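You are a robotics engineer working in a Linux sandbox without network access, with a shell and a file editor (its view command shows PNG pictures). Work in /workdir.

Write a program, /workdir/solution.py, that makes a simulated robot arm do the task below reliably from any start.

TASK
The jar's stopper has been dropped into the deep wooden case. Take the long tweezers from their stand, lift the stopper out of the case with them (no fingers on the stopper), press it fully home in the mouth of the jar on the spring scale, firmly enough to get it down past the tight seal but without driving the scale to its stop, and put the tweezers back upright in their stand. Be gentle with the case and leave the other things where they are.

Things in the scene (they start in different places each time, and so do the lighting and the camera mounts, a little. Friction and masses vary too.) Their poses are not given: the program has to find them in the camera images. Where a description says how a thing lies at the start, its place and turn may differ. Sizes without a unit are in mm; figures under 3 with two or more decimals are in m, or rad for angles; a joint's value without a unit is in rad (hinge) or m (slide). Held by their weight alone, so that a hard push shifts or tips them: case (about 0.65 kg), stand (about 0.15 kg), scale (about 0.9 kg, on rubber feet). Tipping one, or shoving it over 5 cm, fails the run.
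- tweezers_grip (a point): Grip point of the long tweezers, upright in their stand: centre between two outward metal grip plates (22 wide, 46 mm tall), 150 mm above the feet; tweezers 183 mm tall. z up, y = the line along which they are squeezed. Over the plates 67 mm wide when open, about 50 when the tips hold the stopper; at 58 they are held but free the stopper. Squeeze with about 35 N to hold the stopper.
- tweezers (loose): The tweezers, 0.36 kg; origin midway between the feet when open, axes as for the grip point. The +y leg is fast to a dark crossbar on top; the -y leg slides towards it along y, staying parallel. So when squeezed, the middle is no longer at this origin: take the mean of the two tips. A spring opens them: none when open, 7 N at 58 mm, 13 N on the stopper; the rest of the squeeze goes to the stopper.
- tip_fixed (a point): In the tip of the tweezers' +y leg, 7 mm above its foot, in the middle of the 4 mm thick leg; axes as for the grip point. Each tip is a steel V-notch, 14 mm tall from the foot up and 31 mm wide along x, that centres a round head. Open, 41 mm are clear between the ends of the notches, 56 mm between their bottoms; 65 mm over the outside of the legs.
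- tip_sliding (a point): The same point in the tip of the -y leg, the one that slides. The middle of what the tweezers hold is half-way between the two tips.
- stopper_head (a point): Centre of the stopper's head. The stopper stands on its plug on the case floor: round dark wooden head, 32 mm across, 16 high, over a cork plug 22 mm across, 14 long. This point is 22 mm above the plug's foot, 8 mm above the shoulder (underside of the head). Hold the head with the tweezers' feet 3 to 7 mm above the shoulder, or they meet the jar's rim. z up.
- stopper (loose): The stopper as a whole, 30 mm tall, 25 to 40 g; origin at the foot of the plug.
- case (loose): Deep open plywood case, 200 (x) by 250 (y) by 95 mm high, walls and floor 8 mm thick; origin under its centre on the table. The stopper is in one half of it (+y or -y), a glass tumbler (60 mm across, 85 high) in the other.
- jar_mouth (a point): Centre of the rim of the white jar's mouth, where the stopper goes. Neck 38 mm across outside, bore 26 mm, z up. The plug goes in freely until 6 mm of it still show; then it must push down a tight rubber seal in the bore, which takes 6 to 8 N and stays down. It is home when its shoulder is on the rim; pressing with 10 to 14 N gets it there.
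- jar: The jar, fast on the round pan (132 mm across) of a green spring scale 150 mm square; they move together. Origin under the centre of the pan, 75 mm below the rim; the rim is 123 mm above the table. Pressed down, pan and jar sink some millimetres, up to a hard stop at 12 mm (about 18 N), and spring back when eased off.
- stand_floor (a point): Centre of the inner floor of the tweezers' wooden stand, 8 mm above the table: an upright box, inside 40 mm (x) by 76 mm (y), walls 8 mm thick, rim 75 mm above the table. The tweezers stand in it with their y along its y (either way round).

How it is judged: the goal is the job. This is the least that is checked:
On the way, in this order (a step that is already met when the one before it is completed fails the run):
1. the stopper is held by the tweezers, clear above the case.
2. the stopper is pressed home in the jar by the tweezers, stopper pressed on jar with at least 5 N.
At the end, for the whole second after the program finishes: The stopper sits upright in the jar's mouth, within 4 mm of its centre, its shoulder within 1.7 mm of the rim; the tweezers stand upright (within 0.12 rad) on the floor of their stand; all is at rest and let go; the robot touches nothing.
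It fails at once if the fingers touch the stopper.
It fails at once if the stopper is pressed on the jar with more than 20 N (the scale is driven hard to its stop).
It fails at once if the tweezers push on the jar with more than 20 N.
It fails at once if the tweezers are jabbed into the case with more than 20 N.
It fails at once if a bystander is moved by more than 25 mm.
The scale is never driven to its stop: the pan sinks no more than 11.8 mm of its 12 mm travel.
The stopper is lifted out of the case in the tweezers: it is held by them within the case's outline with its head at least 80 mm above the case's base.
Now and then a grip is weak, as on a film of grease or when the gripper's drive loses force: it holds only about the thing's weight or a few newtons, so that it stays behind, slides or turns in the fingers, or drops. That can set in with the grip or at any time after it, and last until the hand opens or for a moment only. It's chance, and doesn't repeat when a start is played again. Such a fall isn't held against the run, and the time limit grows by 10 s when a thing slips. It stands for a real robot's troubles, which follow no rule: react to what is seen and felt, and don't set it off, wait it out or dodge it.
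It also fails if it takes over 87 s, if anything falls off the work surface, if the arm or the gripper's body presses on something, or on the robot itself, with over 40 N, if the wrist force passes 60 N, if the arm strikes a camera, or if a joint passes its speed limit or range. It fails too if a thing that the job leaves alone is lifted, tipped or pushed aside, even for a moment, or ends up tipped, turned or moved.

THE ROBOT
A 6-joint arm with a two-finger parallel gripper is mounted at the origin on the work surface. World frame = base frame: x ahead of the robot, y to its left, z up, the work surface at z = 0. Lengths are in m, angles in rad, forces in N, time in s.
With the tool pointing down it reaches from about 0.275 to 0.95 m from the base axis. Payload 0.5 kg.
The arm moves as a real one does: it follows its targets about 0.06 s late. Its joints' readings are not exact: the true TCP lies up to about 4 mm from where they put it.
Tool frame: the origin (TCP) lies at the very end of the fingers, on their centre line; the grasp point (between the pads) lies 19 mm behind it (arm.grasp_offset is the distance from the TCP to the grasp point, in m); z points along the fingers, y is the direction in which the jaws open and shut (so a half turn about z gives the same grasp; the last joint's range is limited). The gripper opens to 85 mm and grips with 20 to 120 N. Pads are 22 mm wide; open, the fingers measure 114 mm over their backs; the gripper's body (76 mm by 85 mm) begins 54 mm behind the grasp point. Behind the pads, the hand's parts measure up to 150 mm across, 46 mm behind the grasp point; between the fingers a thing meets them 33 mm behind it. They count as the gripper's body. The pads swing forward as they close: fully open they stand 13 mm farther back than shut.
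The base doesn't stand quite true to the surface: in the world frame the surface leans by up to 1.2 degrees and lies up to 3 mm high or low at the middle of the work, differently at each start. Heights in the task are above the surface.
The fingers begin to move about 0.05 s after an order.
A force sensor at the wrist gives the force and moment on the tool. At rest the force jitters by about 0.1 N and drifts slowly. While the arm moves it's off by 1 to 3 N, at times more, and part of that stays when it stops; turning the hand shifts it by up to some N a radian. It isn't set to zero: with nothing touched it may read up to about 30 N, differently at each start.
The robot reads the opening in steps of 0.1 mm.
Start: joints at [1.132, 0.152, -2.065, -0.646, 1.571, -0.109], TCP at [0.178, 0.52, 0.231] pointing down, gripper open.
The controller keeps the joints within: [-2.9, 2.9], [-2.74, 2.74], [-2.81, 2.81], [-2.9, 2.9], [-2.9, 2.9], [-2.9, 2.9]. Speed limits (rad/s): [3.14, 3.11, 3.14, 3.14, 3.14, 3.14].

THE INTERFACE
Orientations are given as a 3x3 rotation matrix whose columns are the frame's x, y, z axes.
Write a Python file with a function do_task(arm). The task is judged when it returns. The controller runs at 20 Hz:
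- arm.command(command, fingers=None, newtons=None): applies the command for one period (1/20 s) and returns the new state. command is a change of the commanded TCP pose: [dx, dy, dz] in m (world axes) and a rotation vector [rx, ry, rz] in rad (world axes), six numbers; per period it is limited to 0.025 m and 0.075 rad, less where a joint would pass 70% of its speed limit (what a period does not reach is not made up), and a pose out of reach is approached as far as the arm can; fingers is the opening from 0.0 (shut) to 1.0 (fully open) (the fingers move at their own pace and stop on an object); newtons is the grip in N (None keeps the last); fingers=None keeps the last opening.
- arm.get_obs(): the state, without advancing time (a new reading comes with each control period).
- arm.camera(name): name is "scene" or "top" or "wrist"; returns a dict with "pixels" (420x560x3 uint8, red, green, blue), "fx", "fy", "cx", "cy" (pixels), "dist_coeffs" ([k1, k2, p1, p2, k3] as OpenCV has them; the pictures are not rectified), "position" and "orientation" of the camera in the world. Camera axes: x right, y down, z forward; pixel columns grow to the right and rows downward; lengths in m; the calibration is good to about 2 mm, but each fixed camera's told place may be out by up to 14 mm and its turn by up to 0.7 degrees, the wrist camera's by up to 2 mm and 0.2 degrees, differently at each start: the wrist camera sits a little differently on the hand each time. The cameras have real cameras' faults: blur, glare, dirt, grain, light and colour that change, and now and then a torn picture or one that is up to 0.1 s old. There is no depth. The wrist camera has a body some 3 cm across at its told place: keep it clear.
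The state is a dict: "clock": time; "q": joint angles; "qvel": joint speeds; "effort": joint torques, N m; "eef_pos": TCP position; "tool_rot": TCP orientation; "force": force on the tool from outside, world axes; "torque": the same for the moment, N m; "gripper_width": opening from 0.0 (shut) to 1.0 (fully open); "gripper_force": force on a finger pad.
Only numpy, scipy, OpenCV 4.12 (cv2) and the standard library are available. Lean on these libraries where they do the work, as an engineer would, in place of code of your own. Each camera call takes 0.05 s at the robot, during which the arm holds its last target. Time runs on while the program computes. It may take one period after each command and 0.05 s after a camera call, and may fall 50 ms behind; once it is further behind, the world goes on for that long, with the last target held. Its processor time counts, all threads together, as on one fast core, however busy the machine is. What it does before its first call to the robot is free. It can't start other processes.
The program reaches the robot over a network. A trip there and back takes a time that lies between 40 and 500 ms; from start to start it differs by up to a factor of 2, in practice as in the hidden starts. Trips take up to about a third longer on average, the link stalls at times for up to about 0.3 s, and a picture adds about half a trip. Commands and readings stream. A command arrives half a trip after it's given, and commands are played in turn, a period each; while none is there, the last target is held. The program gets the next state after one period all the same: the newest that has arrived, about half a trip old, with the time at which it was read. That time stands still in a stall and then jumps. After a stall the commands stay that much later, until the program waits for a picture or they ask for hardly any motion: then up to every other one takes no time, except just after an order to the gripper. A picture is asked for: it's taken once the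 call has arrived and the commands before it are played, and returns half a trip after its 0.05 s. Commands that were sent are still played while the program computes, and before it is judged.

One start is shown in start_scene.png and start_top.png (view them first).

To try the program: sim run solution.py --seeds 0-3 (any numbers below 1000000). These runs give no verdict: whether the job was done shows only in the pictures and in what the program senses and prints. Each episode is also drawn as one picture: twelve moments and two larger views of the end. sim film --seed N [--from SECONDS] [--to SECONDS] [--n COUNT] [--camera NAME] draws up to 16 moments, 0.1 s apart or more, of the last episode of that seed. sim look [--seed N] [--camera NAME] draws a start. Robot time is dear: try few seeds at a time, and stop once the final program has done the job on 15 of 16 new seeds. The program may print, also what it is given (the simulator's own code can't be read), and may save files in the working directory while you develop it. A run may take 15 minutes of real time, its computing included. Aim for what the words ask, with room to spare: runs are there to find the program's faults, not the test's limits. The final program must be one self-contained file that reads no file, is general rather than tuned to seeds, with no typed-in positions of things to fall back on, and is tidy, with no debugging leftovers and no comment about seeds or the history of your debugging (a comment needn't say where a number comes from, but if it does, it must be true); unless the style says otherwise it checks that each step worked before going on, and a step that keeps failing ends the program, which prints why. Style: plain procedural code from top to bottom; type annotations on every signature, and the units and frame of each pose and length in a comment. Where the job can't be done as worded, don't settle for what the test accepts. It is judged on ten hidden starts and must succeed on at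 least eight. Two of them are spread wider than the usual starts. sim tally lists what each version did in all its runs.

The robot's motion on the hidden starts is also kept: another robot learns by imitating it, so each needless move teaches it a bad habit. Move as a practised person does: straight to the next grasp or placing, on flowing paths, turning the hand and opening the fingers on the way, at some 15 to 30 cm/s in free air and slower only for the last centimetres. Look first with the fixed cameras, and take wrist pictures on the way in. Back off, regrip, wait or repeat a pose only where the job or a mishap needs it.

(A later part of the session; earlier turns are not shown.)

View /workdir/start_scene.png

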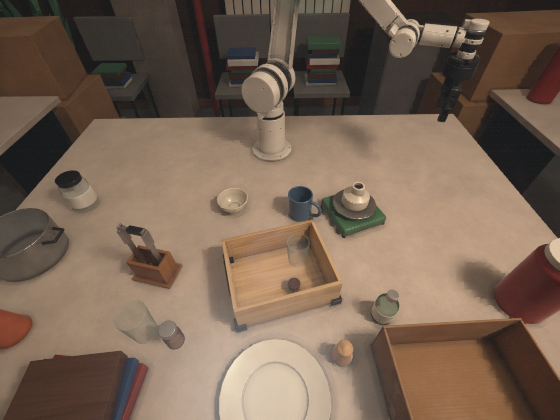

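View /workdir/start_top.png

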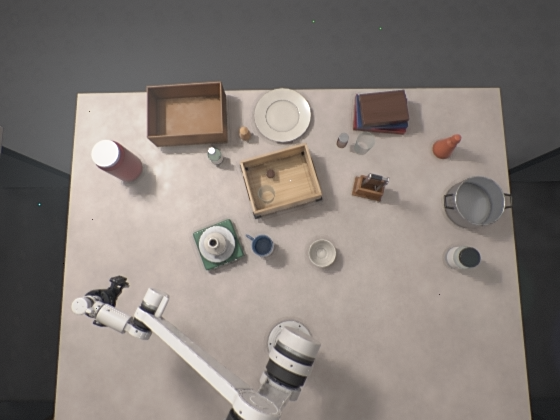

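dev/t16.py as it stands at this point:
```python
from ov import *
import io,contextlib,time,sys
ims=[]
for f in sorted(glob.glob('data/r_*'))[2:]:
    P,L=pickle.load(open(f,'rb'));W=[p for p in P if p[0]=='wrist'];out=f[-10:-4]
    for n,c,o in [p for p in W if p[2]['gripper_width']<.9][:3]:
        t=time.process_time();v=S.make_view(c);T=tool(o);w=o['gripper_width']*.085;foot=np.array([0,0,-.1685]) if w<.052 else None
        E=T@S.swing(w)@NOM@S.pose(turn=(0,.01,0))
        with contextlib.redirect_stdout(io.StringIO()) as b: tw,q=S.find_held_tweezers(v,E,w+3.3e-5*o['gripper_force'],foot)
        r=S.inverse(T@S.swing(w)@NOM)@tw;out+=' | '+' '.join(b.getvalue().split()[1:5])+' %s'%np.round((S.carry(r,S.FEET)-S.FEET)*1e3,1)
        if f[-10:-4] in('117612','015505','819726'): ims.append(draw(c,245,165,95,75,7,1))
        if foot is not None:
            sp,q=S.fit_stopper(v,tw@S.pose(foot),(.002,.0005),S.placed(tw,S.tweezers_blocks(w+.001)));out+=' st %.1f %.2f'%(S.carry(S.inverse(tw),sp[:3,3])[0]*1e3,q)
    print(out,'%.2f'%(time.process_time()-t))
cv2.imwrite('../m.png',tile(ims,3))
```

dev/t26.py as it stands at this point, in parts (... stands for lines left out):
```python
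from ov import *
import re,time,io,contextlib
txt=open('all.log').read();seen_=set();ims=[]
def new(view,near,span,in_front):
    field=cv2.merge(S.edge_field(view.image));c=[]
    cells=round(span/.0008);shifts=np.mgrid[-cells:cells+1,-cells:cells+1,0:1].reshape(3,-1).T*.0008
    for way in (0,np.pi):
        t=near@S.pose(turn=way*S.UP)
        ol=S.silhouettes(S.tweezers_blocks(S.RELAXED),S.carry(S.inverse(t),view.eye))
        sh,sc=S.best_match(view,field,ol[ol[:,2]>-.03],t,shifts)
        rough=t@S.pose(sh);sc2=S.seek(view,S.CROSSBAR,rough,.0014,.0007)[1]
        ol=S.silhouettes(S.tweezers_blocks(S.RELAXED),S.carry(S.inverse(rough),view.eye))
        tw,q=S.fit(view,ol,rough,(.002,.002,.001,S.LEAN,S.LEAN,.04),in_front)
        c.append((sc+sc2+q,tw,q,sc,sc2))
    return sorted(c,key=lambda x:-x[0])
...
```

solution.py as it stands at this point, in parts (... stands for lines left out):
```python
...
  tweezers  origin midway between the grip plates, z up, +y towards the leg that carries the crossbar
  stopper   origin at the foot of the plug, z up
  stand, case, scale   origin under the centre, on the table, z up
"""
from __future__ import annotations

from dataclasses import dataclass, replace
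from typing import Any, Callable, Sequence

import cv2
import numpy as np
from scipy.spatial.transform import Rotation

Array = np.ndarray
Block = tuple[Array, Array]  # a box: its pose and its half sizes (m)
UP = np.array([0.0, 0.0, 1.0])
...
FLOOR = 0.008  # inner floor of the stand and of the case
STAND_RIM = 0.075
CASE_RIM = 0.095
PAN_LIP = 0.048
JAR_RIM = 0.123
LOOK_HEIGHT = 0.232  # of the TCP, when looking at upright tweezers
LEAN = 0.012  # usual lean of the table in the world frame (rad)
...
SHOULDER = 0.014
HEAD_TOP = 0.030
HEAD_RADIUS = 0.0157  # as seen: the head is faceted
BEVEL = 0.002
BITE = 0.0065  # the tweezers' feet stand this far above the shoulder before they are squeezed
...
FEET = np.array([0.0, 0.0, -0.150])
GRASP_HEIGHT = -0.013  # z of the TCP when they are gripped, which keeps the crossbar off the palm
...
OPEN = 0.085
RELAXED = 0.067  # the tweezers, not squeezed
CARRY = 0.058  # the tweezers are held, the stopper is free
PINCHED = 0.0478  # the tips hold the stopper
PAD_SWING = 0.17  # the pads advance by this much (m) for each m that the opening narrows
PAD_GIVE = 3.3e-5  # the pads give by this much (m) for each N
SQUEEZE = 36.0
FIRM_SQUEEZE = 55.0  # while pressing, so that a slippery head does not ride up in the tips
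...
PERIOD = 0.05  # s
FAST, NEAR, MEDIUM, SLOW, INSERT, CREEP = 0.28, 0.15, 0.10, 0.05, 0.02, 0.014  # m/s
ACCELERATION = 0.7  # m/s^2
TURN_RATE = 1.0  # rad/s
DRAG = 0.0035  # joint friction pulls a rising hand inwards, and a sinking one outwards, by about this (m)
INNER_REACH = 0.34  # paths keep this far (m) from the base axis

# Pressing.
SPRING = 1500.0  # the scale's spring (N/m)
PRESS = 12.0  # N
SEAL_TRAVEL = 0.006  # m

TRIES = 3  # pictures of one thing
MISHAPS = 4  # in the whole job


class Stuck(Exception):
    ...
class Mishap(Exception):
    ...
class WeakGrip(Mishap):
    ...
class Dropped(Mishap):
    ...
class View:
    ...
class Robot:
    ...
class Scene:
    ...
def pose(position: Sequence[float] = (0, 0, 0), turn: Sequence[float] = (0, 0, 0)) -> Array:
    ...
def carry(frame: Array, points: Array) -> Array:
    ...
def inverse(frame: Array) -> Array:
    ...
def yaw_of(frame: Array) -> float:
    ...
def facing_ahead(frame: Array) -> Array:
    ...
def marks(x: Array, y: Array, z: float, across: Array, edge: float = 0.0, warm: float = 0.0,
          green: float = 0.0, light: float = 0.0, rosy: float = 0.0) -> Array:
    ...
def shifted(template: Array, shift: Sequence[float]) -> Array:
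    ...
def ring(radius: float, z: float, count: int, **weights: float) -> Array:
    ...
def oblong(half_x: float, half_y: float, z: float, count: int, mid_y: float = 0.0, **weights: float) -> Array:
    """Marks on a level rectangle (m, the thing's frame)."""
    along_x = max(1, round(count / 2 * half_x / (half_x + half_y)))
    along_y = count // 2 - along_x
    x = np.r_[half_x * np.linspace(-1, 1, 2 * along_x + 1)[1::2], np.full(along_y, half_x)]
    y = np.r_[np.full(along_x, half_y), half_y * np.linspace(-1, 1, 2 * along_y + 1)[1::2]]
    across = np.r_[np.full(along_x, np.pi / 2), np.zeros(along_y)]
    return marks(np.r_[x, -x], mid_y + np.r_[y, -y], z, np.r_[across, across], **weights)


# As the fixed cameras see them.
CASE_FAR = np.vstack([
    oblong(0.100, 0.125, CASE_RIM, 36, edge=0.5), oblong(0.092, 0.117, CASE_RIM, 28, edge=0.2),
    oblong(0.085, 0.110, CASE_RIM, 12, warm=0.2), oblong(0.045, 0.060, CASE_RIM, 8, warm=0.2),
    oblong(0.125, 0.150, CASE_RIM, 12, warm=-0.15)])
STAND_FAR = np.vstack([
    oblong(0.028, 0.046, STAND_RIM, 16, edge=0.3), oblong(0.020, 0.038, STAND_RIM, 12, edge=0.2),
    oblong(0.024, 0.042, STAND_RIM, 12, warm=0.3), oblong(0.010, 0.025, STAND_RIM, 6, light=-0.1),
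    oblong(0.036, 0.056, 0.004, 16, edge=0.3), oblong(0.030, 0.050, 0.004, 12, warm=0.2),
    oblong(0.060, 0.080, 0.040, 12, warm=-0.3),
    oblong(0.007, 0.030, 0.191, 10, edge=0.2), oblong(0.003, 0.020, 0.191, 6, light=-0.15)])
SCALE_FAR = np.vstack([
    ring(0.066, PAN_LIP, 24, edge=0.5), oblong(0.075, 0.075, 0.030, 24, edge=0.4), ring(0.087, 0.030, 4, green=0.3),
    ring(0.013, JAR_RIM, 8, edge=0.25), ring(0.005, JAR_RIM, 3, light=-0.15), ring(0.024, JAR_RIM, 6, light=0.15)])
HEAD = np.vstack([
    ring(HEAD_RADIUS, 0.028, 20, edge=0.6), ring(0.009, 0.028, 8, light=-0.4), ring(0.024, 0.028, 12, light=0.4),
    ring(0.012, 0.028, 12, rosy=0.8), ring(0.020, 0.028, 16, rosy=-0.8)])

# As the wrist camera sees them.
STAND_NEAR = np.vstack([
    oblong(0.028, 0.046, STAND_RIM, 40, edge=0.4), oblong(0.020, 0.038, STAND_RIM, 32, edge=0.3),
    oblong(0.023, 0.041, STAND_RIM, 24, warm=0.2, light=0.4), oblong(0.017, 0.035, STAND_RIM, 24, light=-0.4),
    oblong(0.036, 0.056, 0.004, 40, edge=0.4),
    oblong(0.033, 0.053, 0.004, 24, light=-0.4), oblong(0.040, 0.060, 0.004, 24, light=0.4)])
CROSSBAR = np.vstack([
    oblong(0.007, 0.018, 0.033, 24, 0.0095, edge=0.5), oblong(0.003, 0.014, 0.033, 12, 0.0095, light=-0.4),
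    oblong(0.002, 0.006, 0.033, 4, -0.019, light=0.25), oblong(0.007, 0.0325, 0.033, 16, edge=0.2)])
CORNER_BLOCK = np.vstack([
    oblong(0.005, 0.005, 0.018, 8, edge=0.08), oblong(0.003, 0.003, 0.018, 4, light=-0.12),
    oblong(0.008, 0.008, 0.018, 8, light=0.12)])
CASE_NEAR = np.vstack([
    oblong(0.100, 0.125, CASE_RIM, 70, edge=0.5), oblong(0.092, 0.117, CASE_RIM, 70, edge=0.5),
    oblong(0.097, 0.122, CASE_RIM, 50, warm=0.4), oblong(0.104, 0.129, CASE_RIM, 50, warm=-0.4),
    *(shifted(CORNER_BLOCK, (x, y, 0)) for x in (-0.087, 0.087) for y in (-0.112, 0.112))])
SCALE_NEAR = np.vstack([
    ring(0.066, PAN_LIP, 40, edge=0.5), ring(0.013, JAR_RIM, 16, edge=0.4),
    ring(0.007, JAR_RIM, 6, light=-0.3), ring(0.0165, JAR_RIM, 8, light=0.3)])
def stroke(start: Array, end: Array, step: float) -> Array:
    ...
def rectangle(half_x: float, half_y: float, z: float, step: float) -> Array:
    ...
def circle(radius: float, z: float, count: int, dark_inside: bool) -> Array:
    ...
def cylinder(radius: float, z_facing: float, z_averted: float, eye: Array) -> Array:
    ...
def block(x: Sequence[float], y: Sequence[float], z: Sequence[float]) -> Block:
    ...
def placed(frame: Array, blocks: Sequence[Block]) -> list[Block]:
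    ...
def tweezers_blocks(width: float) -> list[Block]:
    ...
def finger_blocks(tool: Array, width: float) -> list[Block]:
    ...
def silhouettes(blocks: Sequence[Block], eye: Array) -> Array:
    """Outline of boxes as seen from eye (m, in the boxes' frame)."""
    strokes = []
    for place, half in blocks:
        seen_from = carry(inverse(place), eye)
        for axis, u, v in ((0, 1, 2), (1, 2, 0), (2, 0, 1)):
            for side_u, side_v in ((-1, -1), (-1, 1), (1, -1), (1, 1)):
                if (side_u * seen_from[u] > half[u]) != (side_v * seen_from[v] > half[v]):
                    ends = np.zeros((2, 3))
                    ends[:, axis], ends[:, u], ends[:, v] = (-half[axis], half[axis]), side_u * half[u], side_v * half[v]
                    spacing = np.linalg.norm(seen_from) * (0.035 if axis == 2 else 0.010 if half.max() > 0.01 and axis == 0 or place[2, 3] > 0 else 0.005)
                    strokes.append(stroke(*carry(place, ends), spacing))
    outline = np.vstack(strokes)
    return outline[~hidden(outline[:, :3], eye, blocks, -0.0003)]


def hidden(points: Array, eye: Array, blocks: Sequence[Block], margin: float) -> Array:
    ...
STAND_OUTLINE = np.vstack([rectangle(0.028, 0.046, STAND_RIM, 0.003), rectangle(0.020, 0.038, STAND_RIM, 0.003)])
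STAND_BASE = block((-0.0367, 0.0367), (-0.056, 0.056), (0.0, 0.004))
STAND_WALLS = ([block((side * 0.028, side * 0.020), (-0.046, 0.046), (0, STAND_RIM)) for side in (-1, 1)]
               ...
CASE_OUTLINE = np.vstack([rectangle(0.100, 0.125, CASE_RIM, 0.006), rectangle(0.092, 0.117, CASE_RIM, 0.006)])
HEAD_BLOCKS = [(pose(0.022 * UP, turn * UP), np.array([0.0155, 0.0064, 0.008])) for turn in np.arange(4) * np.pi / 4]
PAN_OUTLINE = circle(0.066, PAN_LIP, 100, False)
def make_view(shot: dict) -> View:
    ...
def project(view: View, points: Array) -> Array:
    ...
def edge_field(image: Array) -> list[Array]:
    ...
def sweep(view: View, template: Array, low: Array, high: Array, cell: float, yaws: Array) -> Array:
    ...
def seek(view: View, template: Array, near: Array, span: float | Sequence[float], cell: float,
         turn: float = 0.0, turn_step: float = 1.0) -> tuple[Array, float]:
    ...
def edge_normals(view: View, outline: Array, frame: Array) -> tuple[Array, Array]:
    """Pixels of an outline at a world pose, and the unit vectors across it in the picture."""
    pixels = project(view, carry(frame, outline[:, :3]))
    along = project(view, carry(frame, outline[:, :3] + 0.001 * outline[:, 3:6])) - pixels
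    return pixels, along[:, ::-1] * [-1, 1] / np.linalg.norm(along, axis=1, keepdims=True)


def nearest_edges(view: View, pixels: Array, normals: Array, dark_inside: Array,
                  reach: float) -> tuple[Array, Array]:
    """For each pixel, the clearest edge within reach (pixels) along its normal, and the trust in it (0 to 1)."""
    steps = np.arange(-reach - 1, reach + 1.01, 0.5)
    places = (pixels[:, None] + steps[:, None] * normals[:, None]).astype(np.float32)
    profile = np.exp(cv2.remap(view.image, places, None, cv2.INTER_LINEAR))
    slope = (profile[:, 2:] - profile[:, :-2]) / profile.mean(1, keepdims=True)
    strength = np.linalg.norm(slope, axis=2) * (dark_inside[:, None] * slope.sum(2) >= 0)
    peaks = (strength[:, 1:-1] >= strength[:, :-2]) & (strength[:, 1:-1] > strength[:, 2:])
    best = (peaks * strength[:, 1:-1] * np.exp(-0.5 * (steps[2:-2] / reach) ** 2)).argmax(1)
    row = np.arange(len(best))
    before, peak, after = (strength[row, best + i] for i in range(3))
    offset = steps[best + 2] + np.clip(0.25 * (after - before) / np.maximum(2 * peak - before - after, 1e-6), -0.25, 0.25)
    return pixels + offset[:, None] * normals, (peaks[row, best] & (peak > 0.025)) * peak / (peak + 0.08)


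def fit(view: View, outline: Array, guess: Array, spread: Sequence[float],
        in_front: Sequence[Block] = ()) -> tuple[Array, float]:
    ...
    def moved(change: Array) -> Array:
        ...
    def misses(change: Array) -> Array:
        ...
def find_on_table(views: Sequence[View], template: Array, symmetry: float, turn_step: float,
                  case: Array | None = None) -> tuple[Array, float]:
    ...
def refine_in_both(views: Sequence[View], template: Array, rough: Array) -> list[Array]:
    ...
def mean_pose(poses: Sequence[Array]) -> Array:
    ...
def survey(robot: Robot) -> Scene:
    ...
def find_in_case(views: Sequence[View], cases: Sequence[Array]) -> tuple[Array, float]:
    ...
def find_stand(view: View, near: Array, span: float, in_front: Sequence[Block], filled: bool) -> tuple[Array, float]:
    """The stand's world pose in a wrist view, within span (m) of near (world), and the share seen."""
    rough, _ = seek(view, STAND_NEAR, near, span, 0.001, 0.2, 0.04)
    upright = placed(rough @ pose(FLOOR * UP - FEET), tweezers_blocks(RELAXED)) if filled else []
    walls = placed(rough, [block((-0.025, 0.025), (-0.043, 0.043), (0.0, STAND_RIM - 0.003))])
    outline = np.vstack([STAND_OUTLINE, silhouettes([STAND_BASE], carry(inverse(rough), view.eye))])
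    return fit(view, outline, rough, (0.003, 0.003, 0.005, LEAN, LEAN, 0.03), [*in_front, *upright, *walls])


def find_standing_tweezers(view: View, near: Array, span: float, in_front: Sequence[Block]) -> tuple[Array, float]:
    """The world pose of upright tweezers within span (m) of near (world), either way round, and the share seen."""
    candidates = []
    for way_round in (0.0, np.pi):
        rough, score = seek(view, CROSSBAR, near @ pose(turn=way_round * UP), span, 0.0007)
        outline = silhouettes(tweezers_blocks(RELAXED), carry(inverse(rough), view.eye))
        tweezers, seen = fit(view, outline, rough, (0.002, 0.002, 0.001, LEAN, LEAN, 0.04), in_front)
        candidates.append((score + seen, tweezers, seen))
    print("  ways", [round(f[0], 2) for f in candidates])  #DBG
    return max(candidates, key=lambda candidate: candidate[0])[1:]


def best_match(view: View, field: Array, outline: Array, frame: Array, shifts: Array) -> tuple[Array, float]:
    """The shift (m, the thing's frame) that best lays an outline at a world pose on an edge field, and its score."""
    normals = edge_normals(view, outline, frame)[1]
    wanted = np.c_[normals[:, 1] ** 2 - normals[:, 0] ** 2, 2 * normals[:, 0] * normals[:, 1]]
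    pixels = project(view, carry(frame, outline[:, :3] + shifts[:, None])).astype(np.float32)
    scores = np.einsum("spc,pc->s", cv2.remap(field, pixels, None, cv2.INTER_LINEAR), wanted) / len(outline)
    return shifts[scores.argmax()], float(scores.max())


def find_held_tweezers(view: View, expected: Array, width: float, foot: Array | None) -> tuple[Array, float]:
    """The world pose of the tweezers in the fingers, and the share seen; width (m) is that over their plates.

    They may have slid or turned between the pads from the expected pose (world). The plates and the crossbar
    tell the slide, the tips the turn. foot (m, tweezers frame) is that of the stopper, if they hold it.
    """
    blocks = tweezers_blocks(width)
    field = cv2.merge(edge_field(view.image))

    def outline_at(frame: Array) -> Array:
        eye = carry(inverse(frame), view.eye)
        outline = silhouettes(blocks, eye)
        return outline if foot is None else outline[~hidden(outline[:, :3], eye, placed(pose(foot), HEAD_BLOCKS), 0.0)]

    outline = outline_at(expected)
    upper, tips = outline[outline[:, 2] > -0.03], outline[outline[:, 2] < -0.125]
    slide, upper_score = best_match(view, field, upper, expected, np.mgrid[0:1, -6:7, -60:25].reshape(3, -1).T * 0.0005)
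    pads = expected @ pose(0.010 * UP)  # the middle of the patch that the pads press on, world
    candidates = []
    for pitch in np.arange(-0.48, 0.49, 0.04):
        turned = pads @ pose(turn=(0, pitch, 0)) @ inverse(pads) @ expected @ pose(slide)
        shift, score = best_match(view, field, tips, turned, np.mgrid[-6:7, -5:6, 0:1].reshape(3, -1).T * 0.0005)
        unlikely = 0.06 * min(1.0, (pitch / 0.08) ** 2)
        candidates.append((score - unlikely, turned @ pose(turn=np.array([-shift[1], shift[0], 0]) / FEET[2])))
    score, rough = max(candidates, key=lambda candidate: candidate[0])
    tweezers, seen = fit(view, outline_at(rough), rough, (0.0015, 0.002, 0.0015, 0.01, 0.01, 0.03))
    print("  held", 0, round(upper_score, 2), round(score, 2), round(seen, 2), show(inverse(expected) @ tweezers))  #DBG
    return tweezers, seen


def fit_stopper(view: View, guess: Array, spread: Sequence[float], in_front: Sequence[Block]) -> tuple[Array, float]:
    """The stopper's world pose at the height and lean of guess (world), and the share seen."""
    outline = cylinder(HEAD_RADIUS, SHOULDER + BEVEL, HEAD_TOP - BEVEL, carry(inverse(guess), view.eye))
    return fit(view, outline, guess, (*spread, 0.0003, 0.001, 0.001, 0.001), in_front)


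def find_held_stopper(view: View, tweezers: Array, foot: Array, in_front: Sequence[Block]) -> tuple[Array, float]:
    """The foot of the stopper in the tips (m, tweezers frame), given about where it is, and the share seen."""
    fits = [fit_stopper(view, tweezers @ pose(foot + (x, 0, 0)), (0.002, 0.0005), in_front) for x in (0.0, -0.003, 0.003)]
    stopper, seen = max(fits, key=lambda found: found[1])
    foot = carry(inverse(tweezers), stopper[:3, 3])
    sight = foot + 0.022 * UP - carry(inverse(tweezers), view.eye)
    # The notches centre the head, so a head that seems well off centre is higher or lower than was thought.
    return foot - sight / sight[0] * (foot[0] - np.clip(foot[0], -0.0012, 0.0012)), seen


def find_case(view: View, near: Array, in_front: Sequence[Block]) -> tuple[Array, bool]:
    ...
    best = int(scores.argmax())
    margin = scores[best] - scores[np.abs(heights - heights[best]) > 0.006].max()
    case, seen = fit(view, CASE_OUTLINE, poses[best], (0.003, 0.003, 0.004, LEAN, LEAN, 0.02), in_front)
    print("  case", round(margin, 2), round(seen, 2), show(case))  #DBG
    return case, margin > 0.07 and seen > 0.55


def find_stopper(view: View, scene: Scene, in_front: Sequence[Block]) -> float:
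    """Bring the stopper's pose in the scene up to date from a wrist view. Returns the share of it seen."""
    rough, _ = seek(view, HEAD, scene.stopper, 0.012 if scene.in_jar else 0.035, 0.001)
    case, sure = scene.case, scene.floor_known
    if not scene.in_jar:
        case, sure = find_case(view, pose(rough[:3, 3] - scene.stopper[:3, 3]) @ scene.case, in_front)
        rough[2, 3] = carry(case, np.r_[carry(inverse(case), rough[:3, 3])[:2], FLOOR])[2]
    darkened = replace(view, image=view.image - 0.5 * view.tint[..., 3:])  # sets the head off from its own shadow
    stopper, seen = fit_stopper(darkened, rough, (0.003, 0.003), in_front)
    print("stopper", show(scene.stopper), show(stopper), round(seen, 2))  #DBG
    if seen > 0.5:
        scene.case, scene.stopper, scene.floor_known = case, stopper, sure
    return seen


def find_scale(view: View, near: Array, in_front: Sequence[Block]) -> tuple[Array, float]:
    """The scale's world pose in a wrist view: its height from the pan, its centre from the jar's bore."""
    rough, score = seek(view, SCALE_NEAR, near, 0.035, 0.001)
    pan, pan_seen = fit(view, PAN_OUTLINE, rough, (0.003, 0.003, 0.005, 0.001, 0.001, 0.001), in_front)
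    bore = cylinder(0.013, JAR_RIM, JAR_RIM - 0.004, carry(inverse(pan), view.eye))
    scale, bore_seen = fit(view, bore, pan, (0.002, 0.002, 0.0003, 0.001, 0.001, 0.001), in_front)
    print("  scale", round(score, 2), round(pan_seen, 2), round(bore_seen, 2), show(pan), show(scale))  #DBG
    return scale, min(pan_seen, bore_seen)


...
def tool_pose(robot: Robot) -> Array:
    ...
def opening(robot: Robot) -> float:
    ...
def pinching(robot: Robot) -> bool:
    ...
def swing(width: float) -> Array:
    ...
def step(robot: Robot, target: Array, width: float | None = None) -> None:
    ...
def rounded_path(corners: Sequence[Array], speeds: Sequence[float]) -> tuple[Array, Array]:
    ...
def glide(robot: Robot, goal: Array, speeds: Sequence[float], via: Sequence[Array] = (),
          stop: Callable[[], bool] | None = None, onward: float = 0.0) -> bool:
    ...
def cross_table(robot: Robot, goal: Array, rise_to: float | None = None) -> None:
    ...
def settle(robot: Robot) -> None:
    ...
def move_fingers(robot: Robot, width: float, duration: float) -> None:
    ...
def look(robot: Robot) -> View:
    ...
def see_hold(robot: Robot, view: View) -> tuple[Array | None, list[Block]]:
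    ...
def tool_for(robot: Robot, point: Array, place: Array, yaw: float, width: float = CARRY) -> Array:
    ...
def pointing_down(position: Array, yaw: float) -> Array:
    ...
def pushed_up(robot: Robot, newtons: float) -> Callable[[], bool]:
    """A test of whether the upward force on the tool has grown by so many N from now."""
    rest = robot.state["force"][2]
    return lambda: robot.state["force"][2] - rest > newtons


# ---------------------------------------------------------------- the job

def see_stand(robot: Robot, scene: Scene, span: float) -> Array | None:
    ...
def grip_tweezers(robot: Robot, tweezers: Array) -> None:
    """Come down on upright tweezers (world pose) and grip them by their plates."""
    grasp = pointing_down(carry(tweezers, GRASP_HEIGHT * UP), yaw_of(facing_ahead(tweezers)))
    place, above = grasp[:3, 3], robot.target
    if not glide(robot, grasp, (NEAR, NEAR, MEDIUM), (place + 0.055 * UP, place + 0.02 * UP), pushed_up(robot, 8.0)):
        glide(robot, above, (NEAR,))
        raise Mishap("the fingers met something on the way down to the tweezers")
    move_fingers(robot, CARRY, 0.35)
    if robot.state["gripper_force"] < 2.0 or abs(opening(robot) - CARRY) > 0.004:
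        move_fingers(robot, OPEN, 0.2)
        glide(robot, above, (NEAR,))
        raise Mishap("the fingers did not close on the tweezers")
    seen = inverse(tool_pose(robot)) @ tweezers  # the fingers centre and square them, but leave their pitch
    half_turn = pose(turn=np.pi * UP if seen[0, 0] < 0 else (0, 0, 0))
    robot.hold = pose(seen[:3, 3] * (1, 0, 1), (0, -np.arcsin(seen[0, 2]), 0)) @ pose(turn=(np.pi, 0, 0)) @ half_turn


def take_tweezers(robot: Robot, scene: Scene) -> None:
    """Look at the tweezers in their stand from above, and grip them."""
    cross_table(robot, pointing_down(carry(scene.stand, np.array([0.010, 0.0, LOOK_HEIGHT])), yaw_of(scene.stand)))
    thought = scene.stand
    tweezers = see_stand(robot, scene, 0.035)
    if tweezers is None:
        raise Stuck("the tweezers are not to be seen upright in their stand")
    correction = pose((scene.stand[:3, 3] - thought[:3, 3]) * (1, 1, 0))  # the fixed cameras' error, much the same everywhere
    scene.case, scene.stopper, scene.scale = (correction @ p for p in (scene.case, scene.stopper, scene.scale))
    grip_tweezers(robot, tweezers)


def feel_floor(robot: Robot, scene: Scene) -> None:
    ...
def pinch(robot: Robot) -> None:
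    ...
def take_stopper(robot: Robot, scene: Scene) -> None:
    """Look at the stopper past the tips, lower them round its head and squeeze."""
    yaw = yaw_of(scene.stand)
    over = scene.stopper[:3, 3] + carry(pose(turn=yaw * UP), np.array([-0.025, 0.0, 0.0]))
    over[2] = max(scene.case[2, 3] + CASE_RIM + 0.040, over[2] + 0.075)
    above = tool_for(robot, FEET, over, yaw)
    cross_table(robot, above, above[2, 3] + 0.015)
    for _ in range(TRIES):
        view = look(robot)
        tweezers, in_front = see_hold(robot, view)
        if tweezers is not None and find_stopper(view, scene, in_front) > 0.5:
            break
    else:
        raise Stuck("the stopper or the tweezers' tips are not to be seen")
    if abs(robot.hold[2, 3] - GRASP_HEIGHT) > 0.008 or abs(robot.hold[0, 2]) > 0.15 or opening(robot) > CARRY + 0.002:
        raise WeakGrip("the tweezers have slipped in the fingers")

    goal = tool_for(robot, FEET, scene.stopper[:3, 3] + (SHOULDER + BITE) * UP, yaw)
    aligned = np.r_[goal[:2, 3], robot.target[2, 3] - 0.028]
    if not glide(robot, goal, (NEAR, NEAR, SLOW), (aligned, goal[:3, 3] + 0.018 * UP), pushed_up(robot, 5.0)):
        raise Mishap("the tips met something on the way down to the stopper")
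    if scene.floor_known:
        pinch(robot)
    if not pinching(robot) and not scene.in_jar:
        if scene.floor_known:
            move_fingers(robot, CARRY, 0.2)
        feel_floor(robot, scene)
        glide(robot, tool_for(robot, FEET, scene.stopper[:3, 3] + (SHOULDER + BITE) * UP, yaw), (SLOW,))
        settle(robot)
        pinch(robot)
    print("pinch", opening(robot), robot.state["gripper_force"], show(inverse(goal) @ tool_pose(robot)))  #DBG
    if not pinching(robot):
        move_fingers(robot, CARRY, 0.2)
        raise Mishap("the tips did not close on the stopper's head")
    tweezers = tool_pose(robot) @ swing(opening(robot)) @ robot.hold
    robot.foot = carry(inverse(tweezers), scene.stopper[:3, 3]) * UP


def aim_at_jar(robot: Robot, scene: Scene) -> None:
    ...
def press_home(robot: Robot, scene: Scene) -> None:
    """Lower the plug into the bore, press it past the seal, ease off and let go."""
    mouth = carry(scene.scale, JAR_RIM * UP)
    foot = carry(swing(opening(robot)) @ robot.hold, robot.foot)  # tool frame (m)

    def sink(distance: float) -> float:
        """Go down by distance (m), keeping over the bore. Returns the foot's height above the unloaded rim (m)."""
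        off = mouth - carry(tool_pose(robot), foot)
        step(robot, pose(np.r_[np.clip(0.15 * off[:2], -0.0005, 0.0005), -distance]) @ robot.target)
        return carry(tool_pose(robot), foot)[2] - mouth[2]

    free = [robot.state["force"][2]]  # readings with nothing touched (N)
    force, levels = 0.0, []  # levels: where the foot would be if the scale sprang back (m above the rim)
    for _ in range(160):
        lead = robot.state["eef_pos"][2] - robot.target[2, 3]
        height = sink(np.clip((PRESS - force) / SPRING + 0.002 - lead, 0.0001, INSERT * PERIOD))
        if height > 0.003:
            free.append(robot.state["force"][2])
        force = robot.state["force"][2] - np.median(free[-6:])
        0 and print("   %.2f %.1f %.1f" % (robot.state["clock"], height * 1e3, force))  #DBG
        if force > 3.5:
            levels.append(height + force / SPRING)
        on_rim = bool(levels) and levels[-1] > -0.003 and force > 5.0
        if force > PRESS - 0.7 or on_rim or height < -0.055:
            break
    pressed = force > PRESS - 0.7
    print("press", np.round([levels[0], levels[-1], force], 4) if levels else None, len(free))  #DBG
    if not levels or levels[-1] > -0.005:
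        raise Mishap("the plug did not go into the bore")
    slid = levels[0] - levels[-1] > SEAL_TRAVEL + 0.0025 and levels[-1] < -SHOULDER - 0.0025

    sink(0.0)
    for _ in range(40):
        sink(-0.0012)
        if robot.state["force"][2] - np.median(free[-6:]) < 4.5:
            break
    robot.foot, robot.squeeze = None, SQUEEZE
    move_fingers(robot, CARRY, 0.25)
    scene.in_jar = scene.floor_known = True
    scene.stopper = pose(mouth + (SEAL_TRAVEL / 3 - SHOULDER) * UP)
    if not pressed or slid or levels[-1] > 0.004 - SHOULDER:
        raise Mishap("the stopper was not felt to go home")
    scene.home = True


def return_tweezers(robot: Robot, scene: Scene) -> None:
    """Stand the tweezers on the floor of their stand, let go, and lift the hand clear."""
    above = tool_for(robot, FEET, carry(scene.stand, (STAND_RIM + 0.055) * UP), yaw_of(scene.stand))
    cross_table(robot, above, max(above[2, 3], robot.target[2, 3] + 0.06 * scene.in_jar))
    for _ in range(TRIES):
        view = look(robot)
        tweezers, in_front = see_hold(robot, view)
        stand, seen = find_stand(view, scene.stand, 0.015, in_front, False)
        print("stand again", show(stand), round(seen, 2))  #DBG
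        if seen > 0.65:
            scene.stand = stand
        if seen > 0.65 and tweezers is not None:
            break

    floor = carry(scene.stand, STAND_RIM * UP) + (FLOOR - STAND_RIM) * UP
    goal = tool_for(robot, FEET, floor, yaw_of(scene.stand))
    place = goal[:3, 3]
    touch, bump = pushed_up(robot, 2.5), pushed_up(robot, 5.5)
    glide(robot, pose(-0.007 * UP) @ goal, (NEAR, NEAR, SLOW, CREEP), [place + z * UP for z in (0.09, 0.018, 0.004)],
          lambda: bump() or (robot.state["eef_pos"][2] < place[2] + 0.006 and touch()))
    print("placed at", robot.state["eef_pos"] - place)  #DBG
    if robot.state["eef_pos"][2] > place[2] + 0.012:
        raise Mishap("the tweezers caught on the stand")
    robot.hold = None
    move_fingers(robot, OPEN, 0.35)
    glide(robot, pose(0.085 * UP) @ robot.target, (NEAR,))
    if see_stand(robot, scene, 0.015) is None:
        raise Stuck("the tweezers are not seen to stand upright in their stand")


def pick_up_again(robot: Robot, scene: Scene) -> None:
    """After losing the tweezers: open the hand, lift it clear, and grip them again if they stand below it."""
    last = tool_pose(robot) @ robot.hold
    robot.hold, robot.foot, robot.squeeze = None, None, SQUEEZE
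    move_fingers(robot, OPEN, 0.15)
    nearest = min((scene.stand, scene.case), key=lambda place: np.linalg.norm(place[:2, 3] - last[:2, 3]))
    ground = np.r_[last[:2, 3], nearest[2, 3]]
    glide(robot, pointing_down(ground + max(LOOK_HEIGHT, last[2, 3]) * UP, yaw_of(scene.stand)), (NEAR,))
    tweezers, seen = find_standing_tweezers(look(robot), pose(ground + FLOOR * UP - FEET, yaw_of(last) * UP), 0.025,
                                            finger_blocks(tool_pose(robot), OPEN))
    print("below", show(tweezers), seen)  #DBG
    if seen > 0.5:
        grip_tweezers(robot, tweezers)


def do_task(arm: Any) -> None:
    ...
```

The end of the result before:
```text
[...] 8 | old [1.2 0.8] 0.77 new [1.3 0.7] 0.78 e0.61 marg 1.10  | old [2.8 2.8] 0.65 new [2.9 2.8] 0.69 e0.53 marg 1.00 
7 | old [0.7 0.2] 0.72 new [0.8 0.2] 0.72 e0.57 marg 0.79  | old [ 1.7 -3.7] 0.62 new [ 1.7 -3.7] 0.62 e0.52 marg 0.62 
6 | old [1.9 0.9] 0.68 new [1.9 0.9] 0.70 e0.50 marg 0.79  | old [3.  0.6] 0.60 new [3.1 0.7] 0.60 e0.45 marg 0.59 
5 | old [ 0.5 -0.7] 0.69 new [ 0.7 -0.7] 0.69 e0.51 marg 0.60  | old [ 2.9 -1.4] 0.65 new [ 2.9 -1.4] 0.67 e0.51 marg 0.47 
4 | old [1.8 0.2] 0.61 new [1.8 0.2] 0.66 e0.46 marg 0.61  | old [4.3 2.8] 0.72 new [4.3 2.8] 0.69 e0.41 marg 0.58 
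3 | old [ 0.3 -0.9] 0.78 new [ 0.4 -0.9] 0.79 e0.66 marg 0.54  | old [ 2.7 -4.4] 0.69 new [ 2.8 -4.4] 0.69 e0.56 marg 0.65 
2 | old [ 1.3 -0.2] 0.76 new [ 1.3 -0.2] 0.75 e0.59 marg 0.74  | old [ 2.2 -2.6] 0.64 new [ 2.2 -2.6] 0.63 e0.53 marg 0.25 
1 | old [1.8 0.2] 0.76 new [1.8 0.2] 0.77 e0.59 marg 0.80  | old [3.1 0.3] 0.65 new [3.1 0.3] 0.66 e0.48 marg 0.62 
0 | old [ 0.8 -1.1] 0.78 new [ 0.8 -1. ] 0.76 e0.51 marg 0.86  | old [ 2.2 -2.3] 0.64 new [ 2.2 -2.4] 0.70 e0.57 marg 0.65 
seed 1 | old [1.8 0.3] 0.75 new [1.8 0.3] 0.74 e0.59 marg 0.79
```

```bash
cd /workdir; python3 - <<'E'
s=open('solution.py').read()
def rep(a,b,n=1):
    global s
    assert s.count(a)==n,(a,s.count(a))
    s=s.replace(a,b)
def cut(a,b):
    global s
    i=s.index(a);j=s.index(b,i);t=s[i:j];s=s[:i]+s[j:];return t
cut("CROSSBAR = np.vstack([","CORNER_BLOCK = ")
cut("def find_standing_tweezers","def best_match")
bm=cut("def best_match","def find_held_tweezers")
rep("def nearest_edges(",bm+"def nearest_edges(")
rep("def find_held_tweezers",'''def find_standing_tweezers(view: View, near: Array, span: float, in_front: Sequence[Block]) -> tuple[Array, float]:
    """The world pose of upright tweezers within span (m) of near (world), either way round, and the share seen."""
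    blocks, field = tweezers_blocks(RELAXED), cv2.merge(edge_field(view.image))
    cells = round(span / 0.0008)
    shifts = np.mgrid[-cells:cells + 1, -cells:cells + 1, 0:1].reshape(3, -1).T * 0.0008  # tweezers frame (m)
    candidates = []
    for guess in (near, near @ pose(turn=np.pi * UP)):
        outline = silhouettes(blocks, carry(inverse(guess), view.eye))
        shift, score = best_match(view, field, outline[outline[:, 2] > -0.03], guess, shifts)
        rough = guess @ pose(shift)
        outline = silhouettes(blocks, carry(inverse(rough), view.eye))
        tweezers, seen = fit(view, outline, rough, (0.002, 0.002, 0.001, LEAN, LEAN, 0.04), in_front)
        candidates.append((tweezers, seen, score + seen))
    print("  ways", [round(f[2], 2) for f in candidates])  #DBG
    return max(candidates, key=itemgetter(2))[:2]


def find_held_tweezers''')
rep("from typing import","from operator import itemgetter\nfrom typing import")
rep("score, rough = max(candidates, key=lambda candidate: candidate[0])","rough = max(candidates, key=itemgetter(0))[1]")
rep("slide, upper_score = best_match(view, field, upper, expected, np.mgrid[0:1, -6:7, -60:25].reshape(3, -1).T * 0.0005)","slide, _ = best_match(view, field, upper, expected, np.mgrid[0:1, -6:7, -60:25].reshape(3, -1).T * 0.0005)")
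rep('print("  held", 0, round(upper_score, 2), round(score, 2), round(seen, 2),','print("  held", round(max(c[0] for c in candidates), 2), round(seen, 2),')
rep("""    fits = [fit_stopper(view, tweezers @ pose(foot + (x, 0, 0)), (0.002, 0.0005), in_front) for x in (0.0, -0.003, 0.003)]
    stopper, seen = max(fits, key=lambda found: found[1])
""","""    guesses = [tweezers @ pose(foot + (x, 0, 0)) for x in (0.0, -0.003, 0.003)]
    stopper, seen = max((fit_stopper(view, guess, (0.002, 0.0005), in_front) for guess in guesses), key=itemgetter(1))
""")
rep("rough, score = seek(view, SCALE_NEAR","rough, _ = seek(view, SCALE_NEAR")
rep('print("  scale", round(score, 2), ','print("  scale", ')
rep('''    """The stopper's world pose at the height and lean of guess (world), and the share seen."""
''','''    """The stopper's world pose at the height and lean of guess (world), and the share seen.

    spread (m) says how far it may be from guess along its x and y.
    """
''')
rep('''    """The stand's world pose in a wrist view, within span (m) of near (world), and the share seen."""
''','''    """The stand's world pose in a wrist view, within span (m) of near (world), and the share seen.

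    filled says whether the tweezers stand in it.
    """
''')
rep('''def find_stopper(view: View, scene: Scene, in_front: Sequence[Block]) -> float:
    """Bring the stopper's pose in the scene up to date from a wrist view. Returns the share of it seen."""''',
'''def find_stopper(view: View, scene: Scene, in_front: Sequence[Block]) -> bool:
    """Bring the stopper's world pose in the scene up to date from a wrist view. Returns whether it was seen."""''')
rep("""    if seen > 0.5:
        scene.case, scene.stopper, scene.floor_known = case, stopper, sure
    return seen
""","""    if seen < 0.42:
        return False
    scene.case, scene.stopper, scene.floor_known = case, stopper, sure
    return True
""")
rep("find_stopper(view, scene, in_front) > 0.5:","find_stopper(view, scene, in_front):")
# silhouettes
rep("""                    ends[:, axis], ends[:, u], ends[:, v] = (-half[axis], half[axis]), side_u * half[u], side_v * half[v]
                    spacing = np.linalg.norm(seen_from) * (0.035 if axis == 2 else 0.010 if half.max() > 0.01 and axis == 0 or place[2, 3] > 0 else 0.005)
                    strokes.append(stroke(*carry(place, ends), spacing))
""","""                    ends[:, axis], ends[:, u], ends[:, v] = (-1, 1), side_u, side_v
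                    strokes.append(stroke(*carry(place, ends * half), spacings[axis] * np.linalg.norm(seen_from)))
""")
rep("""        seen_from = carry(inverse(place), eye)
""","""        seen_from = carry(inverse(place), eye)
        level = 0.005 if half.max() < 0.01 else 0.010  # small parts get more points
        spacings = (level, level, 0.035)  # as a share of the distance; upright edges are seen almost end on
""")
rep("""    offset = steps[best + 2] + np.clip(0.25 * (after - before) / np.maximum(2 * peak - before - after, 1e-6), -0.25, 0.25)
""","""    vertex = 0.25 * (after - before) / np.maximum(2 * peak - before - after, 1e-6)  # of a parabola (pixels)
    offset = steps[best + 2] + np.clip(vertex, -0.25, 0.25)
""")
rep('''    rest = robot.state["force"][2]
    return lambda: robot.state["force"][2] - rest > newtons
''','''    rest = robot.state["force"][2]

    def test() -> bool:
        return robot.state["force"][2] - rest > newtons

    return test
''')
rep("""    seen = inverse(tool_pose(robot)) @ tweezers  # the fingers centre and square them, but leave their pitch
    half_turn = pose(turn=np.pi * UP if seen[0, 0] < 0 else (0, 0, 0))
    robot.hold = pose(seen[:3, 3] * (1, 0, 1), (0, -np.arcsin(seen[0, 2]), 0)) @ pose(turn=(np.pi, 0, 0)) @ half_turn
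""","""    stood = inverse(tool_pose(robot)) @ tweezers  # tool frame; the fingers centre and square them but keep their pitch
    upright = pose(turn=(np.pi, 0, 0) if stood[0, 0] > 0 else (0, np.pi, 0))
    robot.hold = pose(stood[:3, 3] * (1, 0, 1), (0, -np.arcsin(stood[0, 2]), 0)) @ upright
""")
rep("""    correction = pose((scene.stand[:3, 3] - thought[:3, 3]) * (1, 1, 0))  # the fixed cameras' error, much the same everywhere
""","""    # The fixed cameras' error (world, m) is much the same all over the table.
    correction = pose((scene.stand[:3, 3] - thought[:3, 3]) * (1, 1, 0))
""")
# press
rep("PRESS = 12.0  # N\n","PRESS = 12.0  # the force aimed at (N)\nENOUGH = 10.0  # this force on the stopper gets it home (N)\n")
old=cut("    free = [robot.state[\"force\"][2]]","    sink(0.0)")
rep("    sink(0.0)",'''    free = [robot.state["force"][2]]  # readings with nothing touched (N)
    levels = []  # where the foot would be if the scale sprang back (m above the rim)
    force = firmest = 0.0  # N
    for _ in range(160):
        lead = robot.state["eef_pos"][2] - robot.target[2, 3]  # ordered but not yet travelled (m)
        height = sink(np.clip((PRESS - force) / SPRING + 0.002 - lead, 0.0001, INSERT * PERIOD))
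        if height > 0.003:
            free.append(robot.state["force"][2])
        force = robot.state["force"][2] - np.median(free[-6:])
        if force > 3.5:
            levels.append(height + force / SPRING)
            on_rim = levels[-1] > -0.003 and force > 5.0
            head_slides = levels[-1] < min(levels[0] - SEAL_TRAVEL, -SHOULDER) - 0.0025
            if on_rim or head_slides:
                break
            firmest = max(firmest, force)
        if firmest > PRESS - 0.7 or height < -0.055:
            break
    print("press", np.round([levels[0], levels[-1], force, firmest], 4) if levels else None, len(free))  #DBG
    if not levels or levels[-1] > -0.005:
        raise Mishap("the plug did not go into the bore")

    sink(0.0)''')
rep("if not pressed or slid or levels[-1] > 0.004 - SHOULDER:","if firmest < ENOUGH or levels[-1] > 0.004 - SHOULDER:")
rep('''    touch, bump = pushed_up(robot, 2.5), pushed_up(robot, 5.5)
    glide(robot, pose(-0.007 * UP) @ goal, (NEAR, NEAR, SLOW, CREEP), [place + z * UP for z in (0.09, 0.018, 0.004)],
          lambda: bump() or (robot.state["eef_pos"][2] < place[2] + 0.006 and touch()))
''','''    touch, bump = pushed_up(robot, 2.5), pushed_up(robot, 5.5)

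    def landed() -> bool:
        return touch() if robot.state["eef_pos"][2] < place[2] + 0.006 else bump()

    via = [place + z * UP for z in (0.09, 0.018, 0.004)]
    glide(robot, pose(-0.007 * UP) @ goal, (NEAR, NEAR, SLOW, CREEP), via, landed)
''')
rep('''    nearest = min((scene.stand, scene.case), key=lambda place: np.linalg.norm(place[:2, 3] - last[:2, 3]))
    ground = np.r_[last[:2, 3], nearest[2, 3]]
''','''    places = np.array([scene.stand[:3, 3], scene.case[:3, 3]])
    ground = np.r_[last[:2, 3], places[np.linalg.norm(places - last[:3, 3], axis=1).argmin(), 2]]  # world (m)
''')
open('solution.py','w').write(s)
E
cd dev; sed -i 's/^def new(view,near,span,in_front):/def new(*a): return [(0,*S.find_standing_tweezers(*a),0)]*2\ndef new0(view,near,span,in_front):/' t26.py; python3 t26.py | grep -v '|' | awk '{gsub(/[][,]/,"");gsub(/np.float64\(|\)/,""); d=$2-$3; printf "%.2f ", d<0?-d:d}'; echo; python3 t26.py | grep '|' | sed 's/new[^|]*//g' | head -40; python3 t16.py | tail -45 | cut -c1-170
```

```text
0.38 0.33 0.22 0.25 0.30 0.02 0.33 0.03 0.37 0.35 0.41 0.17 0.19 0.24 0.28 0.22 0.40 0.07 0.36 0.33 0.18 0.12 0.32 0.19 0.25 0.28 0.14 0.06 0.24 0.21 0.26 0.17 0.33 0.36 0.35 0.32 0.35 0.28 0.37 0.31 0.34 0.35 0.32 0.20 0.34 0.39 0.28 0.39 0.36 0.14 0.37 0.27 0.46 0.32 0.26 0.12 0.24 0.09 0.36 0.22 0.11 0.01 0.40 0.39 0.30 0.14 0.35 0.18 0.44 0.27 0.38 
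34 | old [1.1 0.4] 0.75 | old [ 0.9 -0.9] 0.71 
33 | old [ 1. -0.] 0.72 | old [0.7 1.4] 0.70 
32 | old [1.  0.4] 0.74 | old [ 5.7 -7.3] 0.32 
31 | old [0.8 0.7] 0.72 | old [ 8.4 -4.9] 0.31 
30 | old [0.5 0.1] 0.78 | old [0.1 1.8] 0.70 
29 | old [1.9 2.3] 0.70 | old [0.8 5. ] 0.69 
25 | old [1.4 0.8] 0.66 | old [0.6 1.2] 0.63 
23 | old [0.8 1.2] 0.72 | old [-0.4  3.2] 0.67 
15 | old [ 0.8 -1.8] 0.75 | old [ 1.7 -2.6] 0.65 
28 | old [0.7 0.6] 0.75 | old [0.9 1.9] 0.73 
27 | old [1.  0.3] 0.75 | old [ 0.3 -4.9] 0.67 
26 | old [1.4 0.4] 0.74 | old [2.1 3.8] 0.64 
24 | old [ 0.7 -0.4] 0.75 | old [ 0.9 -3.6] 0.70 
22 | old [ 0.8 -0. ] 0.71 | old [0.5 1.2] 0.62 
21 | old [1.  0.5] 0.73 | old [2.6 4. ] 0.62 
20 | old [1.3 1. ] 0.73 | old [3.1 6.6] 0.66 
19 | old [1.  0.5] 0.77 | old [ 1.5 -2.7] 0.70 
18 | old [1.  0.6] 0.73 | old [ 1.7 -1.2] 0.70 
17 | old [1.2 0.4] 0.74 | old [ 1.3 -4.3] 0.70 
16 | old [1.3 0.5] 0.77 | old [1.6 3.6] 0.70 
14 | old [0.8 0.7] 0.74 | old [1.4 4.1] 0.75 
13 | old [1.5 0.2] 0.67 | old [2.5 2.2] 0.67 
12 | old [0.9 0.6] 0.78 | old [-0.6  2.8] 0.76 
11 | old [1.2 0.5] 0.73 | old [1.3 3.4] 0.75 
10 | old [ 1.2 -0.5] 0.78 | old [ 1.2 -5. ] 0.67 
9 | old [ 1.4 -0.4] 0.73 | old [3.7 1.8] 0.60 
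8 | old [1.3 0.7] 0.79 | old [2.9 2.7] 0.69 
7 | old [0.8 0.2] 0.74 | old [ 1.7 -3.7] 0.67 
6 | old [2.  0.8] 0.66 | old [3.1 0.8] 0.58 
5 | old [ 0.7 -0.6] 0.70 | old [ 3.  -1.3] 0.67 
4 | old [1.8 0.2] 0.65 | old [4.5 3.2] 0.70 
3 | old [ 0.4 -0.9] 0.80 | old [ 2.9 -4.4] 0.68 
2 | old [ 1.4 -0.2] 0.76 | old [ 2.3 -2.6] 0.63 
1 | old [1.8 0.2] 0.79 | old [3.1 0.3] 0.65 
0 | old [ 0.8 -1.1] 0.81 | old [ 2.2 -2.4] 0.71 
seed 1 | old [1.8 0.3] 0.77 
410928 | 0.4 0.7 [ 0.7 [-3.8  1.6 -0.1] | 0.37 0.66 [ 1. [-2.8  1.6 -0.3] st 0.1 1.00 | 0.35 0.7 [ 0.6 [-2.7  1.6 -0.4] 0.13
411661 | 0.38 0.82 [ 0.3 [-2.2  0.3 -1.3] | 0.3 0.76 [ 0. [-1.4  0.2 -2. ] st 0.5 1.00 | 0.34 0.81 [ 0.6 [-1.   0.2 -1.3] 0.13
411771 | 0.51 0.83 [ 0.5 [-1.3 -0.  -0.9] | 0.33 0.64 [ 0.6 [ 0.1  0.1 -1.4] st 0.2 0.93 | 0.34 0.75 [ 0.9 [ 0.2 -0.  -0.8] 0.12
412887 | 0.33 0.72 [ 0.8 [ 2.4  0.2 -0.9] | 0.36 0.63 [ 1.1 [ 3.9  0.2 -1.2] st 0.5 0.57 | 0.35 0.64 [ 1.1 [ 4.1  0.4 -0.9] st 0.6 0.57 0.12
437815 | 0.42 0.71 [-0.3 -0.2 [-2.3  0.6 -2.8] | 0.33 0.64 [ 0.2 [-1.5  0.7 -2.6] st 0.6 1.00 | 0.35 0.71 [ 0.6 [-1.4  0.  -1.8] 0.15
446606 | 0.29 0.67 [ 0.5 [-2.6 -1.3 -2.3] | 0.35 0.7 [ 0.4 [-3.  -1.2 -2.8] st 0.7 1.00 | 0.33 0.66 [ 0.2 [-2.8 -1.1 -3. ] 0.15
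601984 | 0.35 0.76 [ 0.2 [-3.  -0.6  0. ] | 0.32 0.73 [ 0.3 [-3.3 -0.6 -0.3] st 0.3 1.00 | 0.34 0.8 [ 0.3 [-3.3 -0.7  0.1] 0.14
603862 | 0.32 0.62 [ 0.5 [-2.5 -0.3 -0.5] | 0.34 0.67 [ 1. [-3.  -0.1  0.3] st 0.2 1.00 | 0.33 0.72 [ 0.2 [-3.2 -0.3 -1. ] 0.13
604677 | 0.41 0.72 [0.9 1.2 [-1.5  0.5  0.2] | 0.37 0.72 [ 1. [-1.9  0.3 -0.2] st 0.1 1.00 | 0.36 0.78 [1.3 1. [-1.4  0.5  0.4] 0.12
616946 | 0.34 0.65 [ 2.7 [ 2.7  1.4 -0.1] | 0.29 0.64 [ 0.9 [ 2.1  1.5 -2.7] st -1.4 0.89 | 0.34 0.56 [ 1.2 [ 2.   1.4 -3.7] 0.13
819726 | 0.36 0.72 [ 1.5 [-2.2  2.  -0.5] | 0.34 0.72 [ 1.6 [-2.5  2.6 -0.6] st 0.3 1.00 | 0.33 0.77 [ 1.5 [-2.2  2.3 -0.6] 0.16
820164 | 0.46 0.77 [ 0.4 [ 0.7 -1.  -0.7] | 0.33 0.73 [ 0.5 [ 0.3 -1.1 -1.3] st 0.4 1.00 | 0.38 0.74 [ 0.9 [ 1.1 -0.9 -0.4] 0.13
820761 | 0.43 0.77 [ 1.1 [ 1.1  0.  -1.2] | 0.31 0.69 [ 1.3 [ 1.1 -0.1 -0.2] st 0.2 1.00 | 0.43 0.7 [ 1. [ 0.9  0.2 -1.2] 0.13
821995 | 0.44 0.73 [ 0.7 [-2.3 -1.2 -0.8] | 0.37 0.65 [ 0.3 [-2.9 -1.6 -2.3] st -0.2 1.00 | 0.31 0.73 [ 0.8 [-2.9 -1.4 -1.3] 0.14
848585 | 0.39 0.78 [ 0.3 [-1.1  4.3 -2.5] | 0.38 0.67 [ 0.6 [-1.   4.3 -1.8] st 2.5 0.93 | 0.36 0.68 [ 0.7 [-0.8  4.2 -2.2] st 2.7 0.64 0.12
849433 | 0.42 0.81 [ 0.9 [-0.  -0.9 -0.3] | 0.31 0.62 [ 0.5 [-0.1 -1.2 -1.3] st -0.4 1.00 | 0.42 0.72 [ 0.7 [ 0.1 -0.9 -0.7] 0.15
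853942 | 0.42 0.73 [ 0.9 [-2.5 -0.1 -1. ] | 0.35 0.73 [ 1. [-2.6 -0.5 -1.2] st 0.2 1.00 | 0.37 0.71 [ 1.1 [-1.8  0.1 -0.9] 0.16
856382 | 0.42 0.79 [-0.4 0.7 [-1.   1.  -2.3] | 0.33 0.73 [-0.1 1.2 [-1.4  1.3 -1.8] st 0.3 1.00 | 0.37 0.78 [-0.2 0.6 [-0.8  1.1 -2.1] 0.14
014356 | 0.39 0.69 [ 0.1 [-1.6 -2.2 -3.2] | 0.37 0.72 [-0.3 -0.1 [-1.9 -2.  -4.6] st 0.3 1.00 | 0.4 0.71 [ 0.5 [-1.6 -2.1 -2.2] 0.13
015225 | 0.27 0.68 [ 1.3 [ 2.7  0.1 -0.8] | 0.33 0.69 [ 1.6 [ 2.4  0.5 -0.2] st 0.5 1.00 | 0.37 0.68 [ 1.2 [ 3.6 -0.1 -1.6] 0.16
015505 | 0.45 0.71 [ 0.7 [-1.8 -1.6 -0.4] | 0.25 0.64 [ 0.9 [-1.6 -1.3 -0.5] st -0.6 1.00 | 0.43 0.69 [ 0.7 [-2.  -1.6 -0.4] 0.18
019228 | 0.31 0.74 [ 0.6 [ 0.7  2.4 -0.4] | 0.35 0.72 [ 0.2 [ 0.5  1.9 -1.3] st 0.3 1.00 | 0.41 0.78 [ 0.5 [ 0.6  1.7 -0.6] 0.13
036692 | 0.45 0.8 [ 1.7 [ 1.  -1.8 -1. ] | 0.26 0.65 [ 1.1 [ 1.  -1.8 -2.1] st 0.3 0.21 | 0.27 0.67 [ 1.2 [ 0.9 -1.7 -2. ] st -0.1 0.29 0.15
045134 | 0.47 0.76 [ 0.7 [-2.3 -0.3 -1.1] | 0.36 0.67 [-0.1 0. [-2.8 -0.6 -2.5] st -0.0 0.94 | 0.4 0.67 [ 0.7 [-2.5 -0.1 -1.1] 0.15
051588 | 0.33 0.76 [ 1.3 [ 0.4  2.7 -0.4] | 0.38 0.67 [ 0.9 [ 0.6  2.6 -1.1] st 0.7 1.00 | 0.31 0.8 [ 1.5 [ 1.1  2.5 -0.3] 0.12
062309 | 0.43 0.77 [1.4 1.4 [-2.5  0.8  0.2] | 0.36 0.67 [ 1. [-2.7  0.9 -0.6] st 0.0 1.00 | 0.24 0.72 [1.5 1.4 [-2.6  1.1  0.2] 0.17
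065338 | 0.26 0.65 [ 1. [-0.   0.  -0.1] | 0.39 0.66 [ 0. [-0.2  0.1 -1.4] st 0.0 1.00 | 0.32 0.68 [ 0.9 [ 0.3  0.3 -0.5] 0.14
079448 | 0.4 0.64 [ 1.2 [ 0.8  0.8 -0.8] | 0.37 0.6 [ 0.4 [ 0.7  0.5 -1.8] st -0.3 0.94 | 0.41 0.64 [ 1. [ 0.8  1.  -1.1] 0.14
086053 | 0.33 0.74 [ 1.6 [ 0.7 -0.3 -1.1] | 0.28 0.65 [ 1.6 [ 0.7 -0.1 -1.3] st -0.0 1.00 | 0.23 0.66 [ 1.5 [ 1.6 -0.4 -0.6] 0.15
117612 | 0.42 0.69 [ 0.2 [-1.8 -2.2 -2.6] | 0.4 0.74 [ 0.6 [ 0.7 -0.5 -1.5] | 0.42 0.75 [ 0.6 [ 0.6 -0.2 -1.3] 0.14
402186 | 0.37 0.78 [ 0.3 [-1.1  4.1 -2.5] | 0.35 0.68 [ 1. [-0.9  4.3 -1.5] st -0.5 0.62 | 0.39 0.72 [ 0.4 [-1.3  3.9 -2.4] 0.14
456227 | 0.44 0.79 [ 1.7 [ 1.2 -1.8 -0.8] | 0.33 0.64 [ 1.1 [ 1.1 -1.8 -2.1] st -0.2 0.94 | 0.36 0.69 [ 1.7 [ 1.2 -1.7 -0.9] 0.13
531544 | 0.43 0.78 [ 1.3 [-2.6  0.7  0. ] | 0.36 0.66 [ 0.9 [-2.7  0.8 -0.8] st -0.1 1.00 | 0.23 0.7 [1.5 1.4 [-2.4  1.   0.1] 0.15
589035 | 0.43 0.71 [ 0.3 [-1.7 -2.2 -2.6] | 0.36 0.7 [ 1.2 [-1.9 -2.1 -1.7] st 0.4 0.79 | 0.4 0.68 [ 0.2 [-2.4 -1.8 -3. ] 0.14
651558 | 0.42 0.75 [ 1. [ 3.3  0.3 -0.8] | 0.34 0.69 [ 0.8 [ 3.2  0.2 -1.4] st -0.5 1.00 | 0.44 0.77 [ 1. [ 3.1  0.2 -0.9] 0.14
687276 0.14
734485 | 0.32 0.59 [-2.1 0.5 [-2.8  0.1  1.9] | 0.24 0.61 [-2.2 0.4 [-4.2  4.2  1.8] | 0.17 0.6 [-2.2 0.4 [-4.6  4.1  1.9] 0.15
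790235 | 0.44 0.74 [ 1.3 [-3.1  0.  -0.4] | 0.33 0.7 [ 1.4 [-3.4  0.1 -0.5] st 0.2 1.00 | 0.39 0.7 [ 1.1 [-3.7  0.2 -0.6] 0.16
861090 | 0.41 0.73 [ 1.4 [-0.5  1.  -0.6] | 0.25 0.65 [ 1.2 [-0.4  1.1 -1.2] st -3.5 0.50 | 0.24 0.7 [ 1.3 [-0.4  1.1 -0.9] 0.16
```

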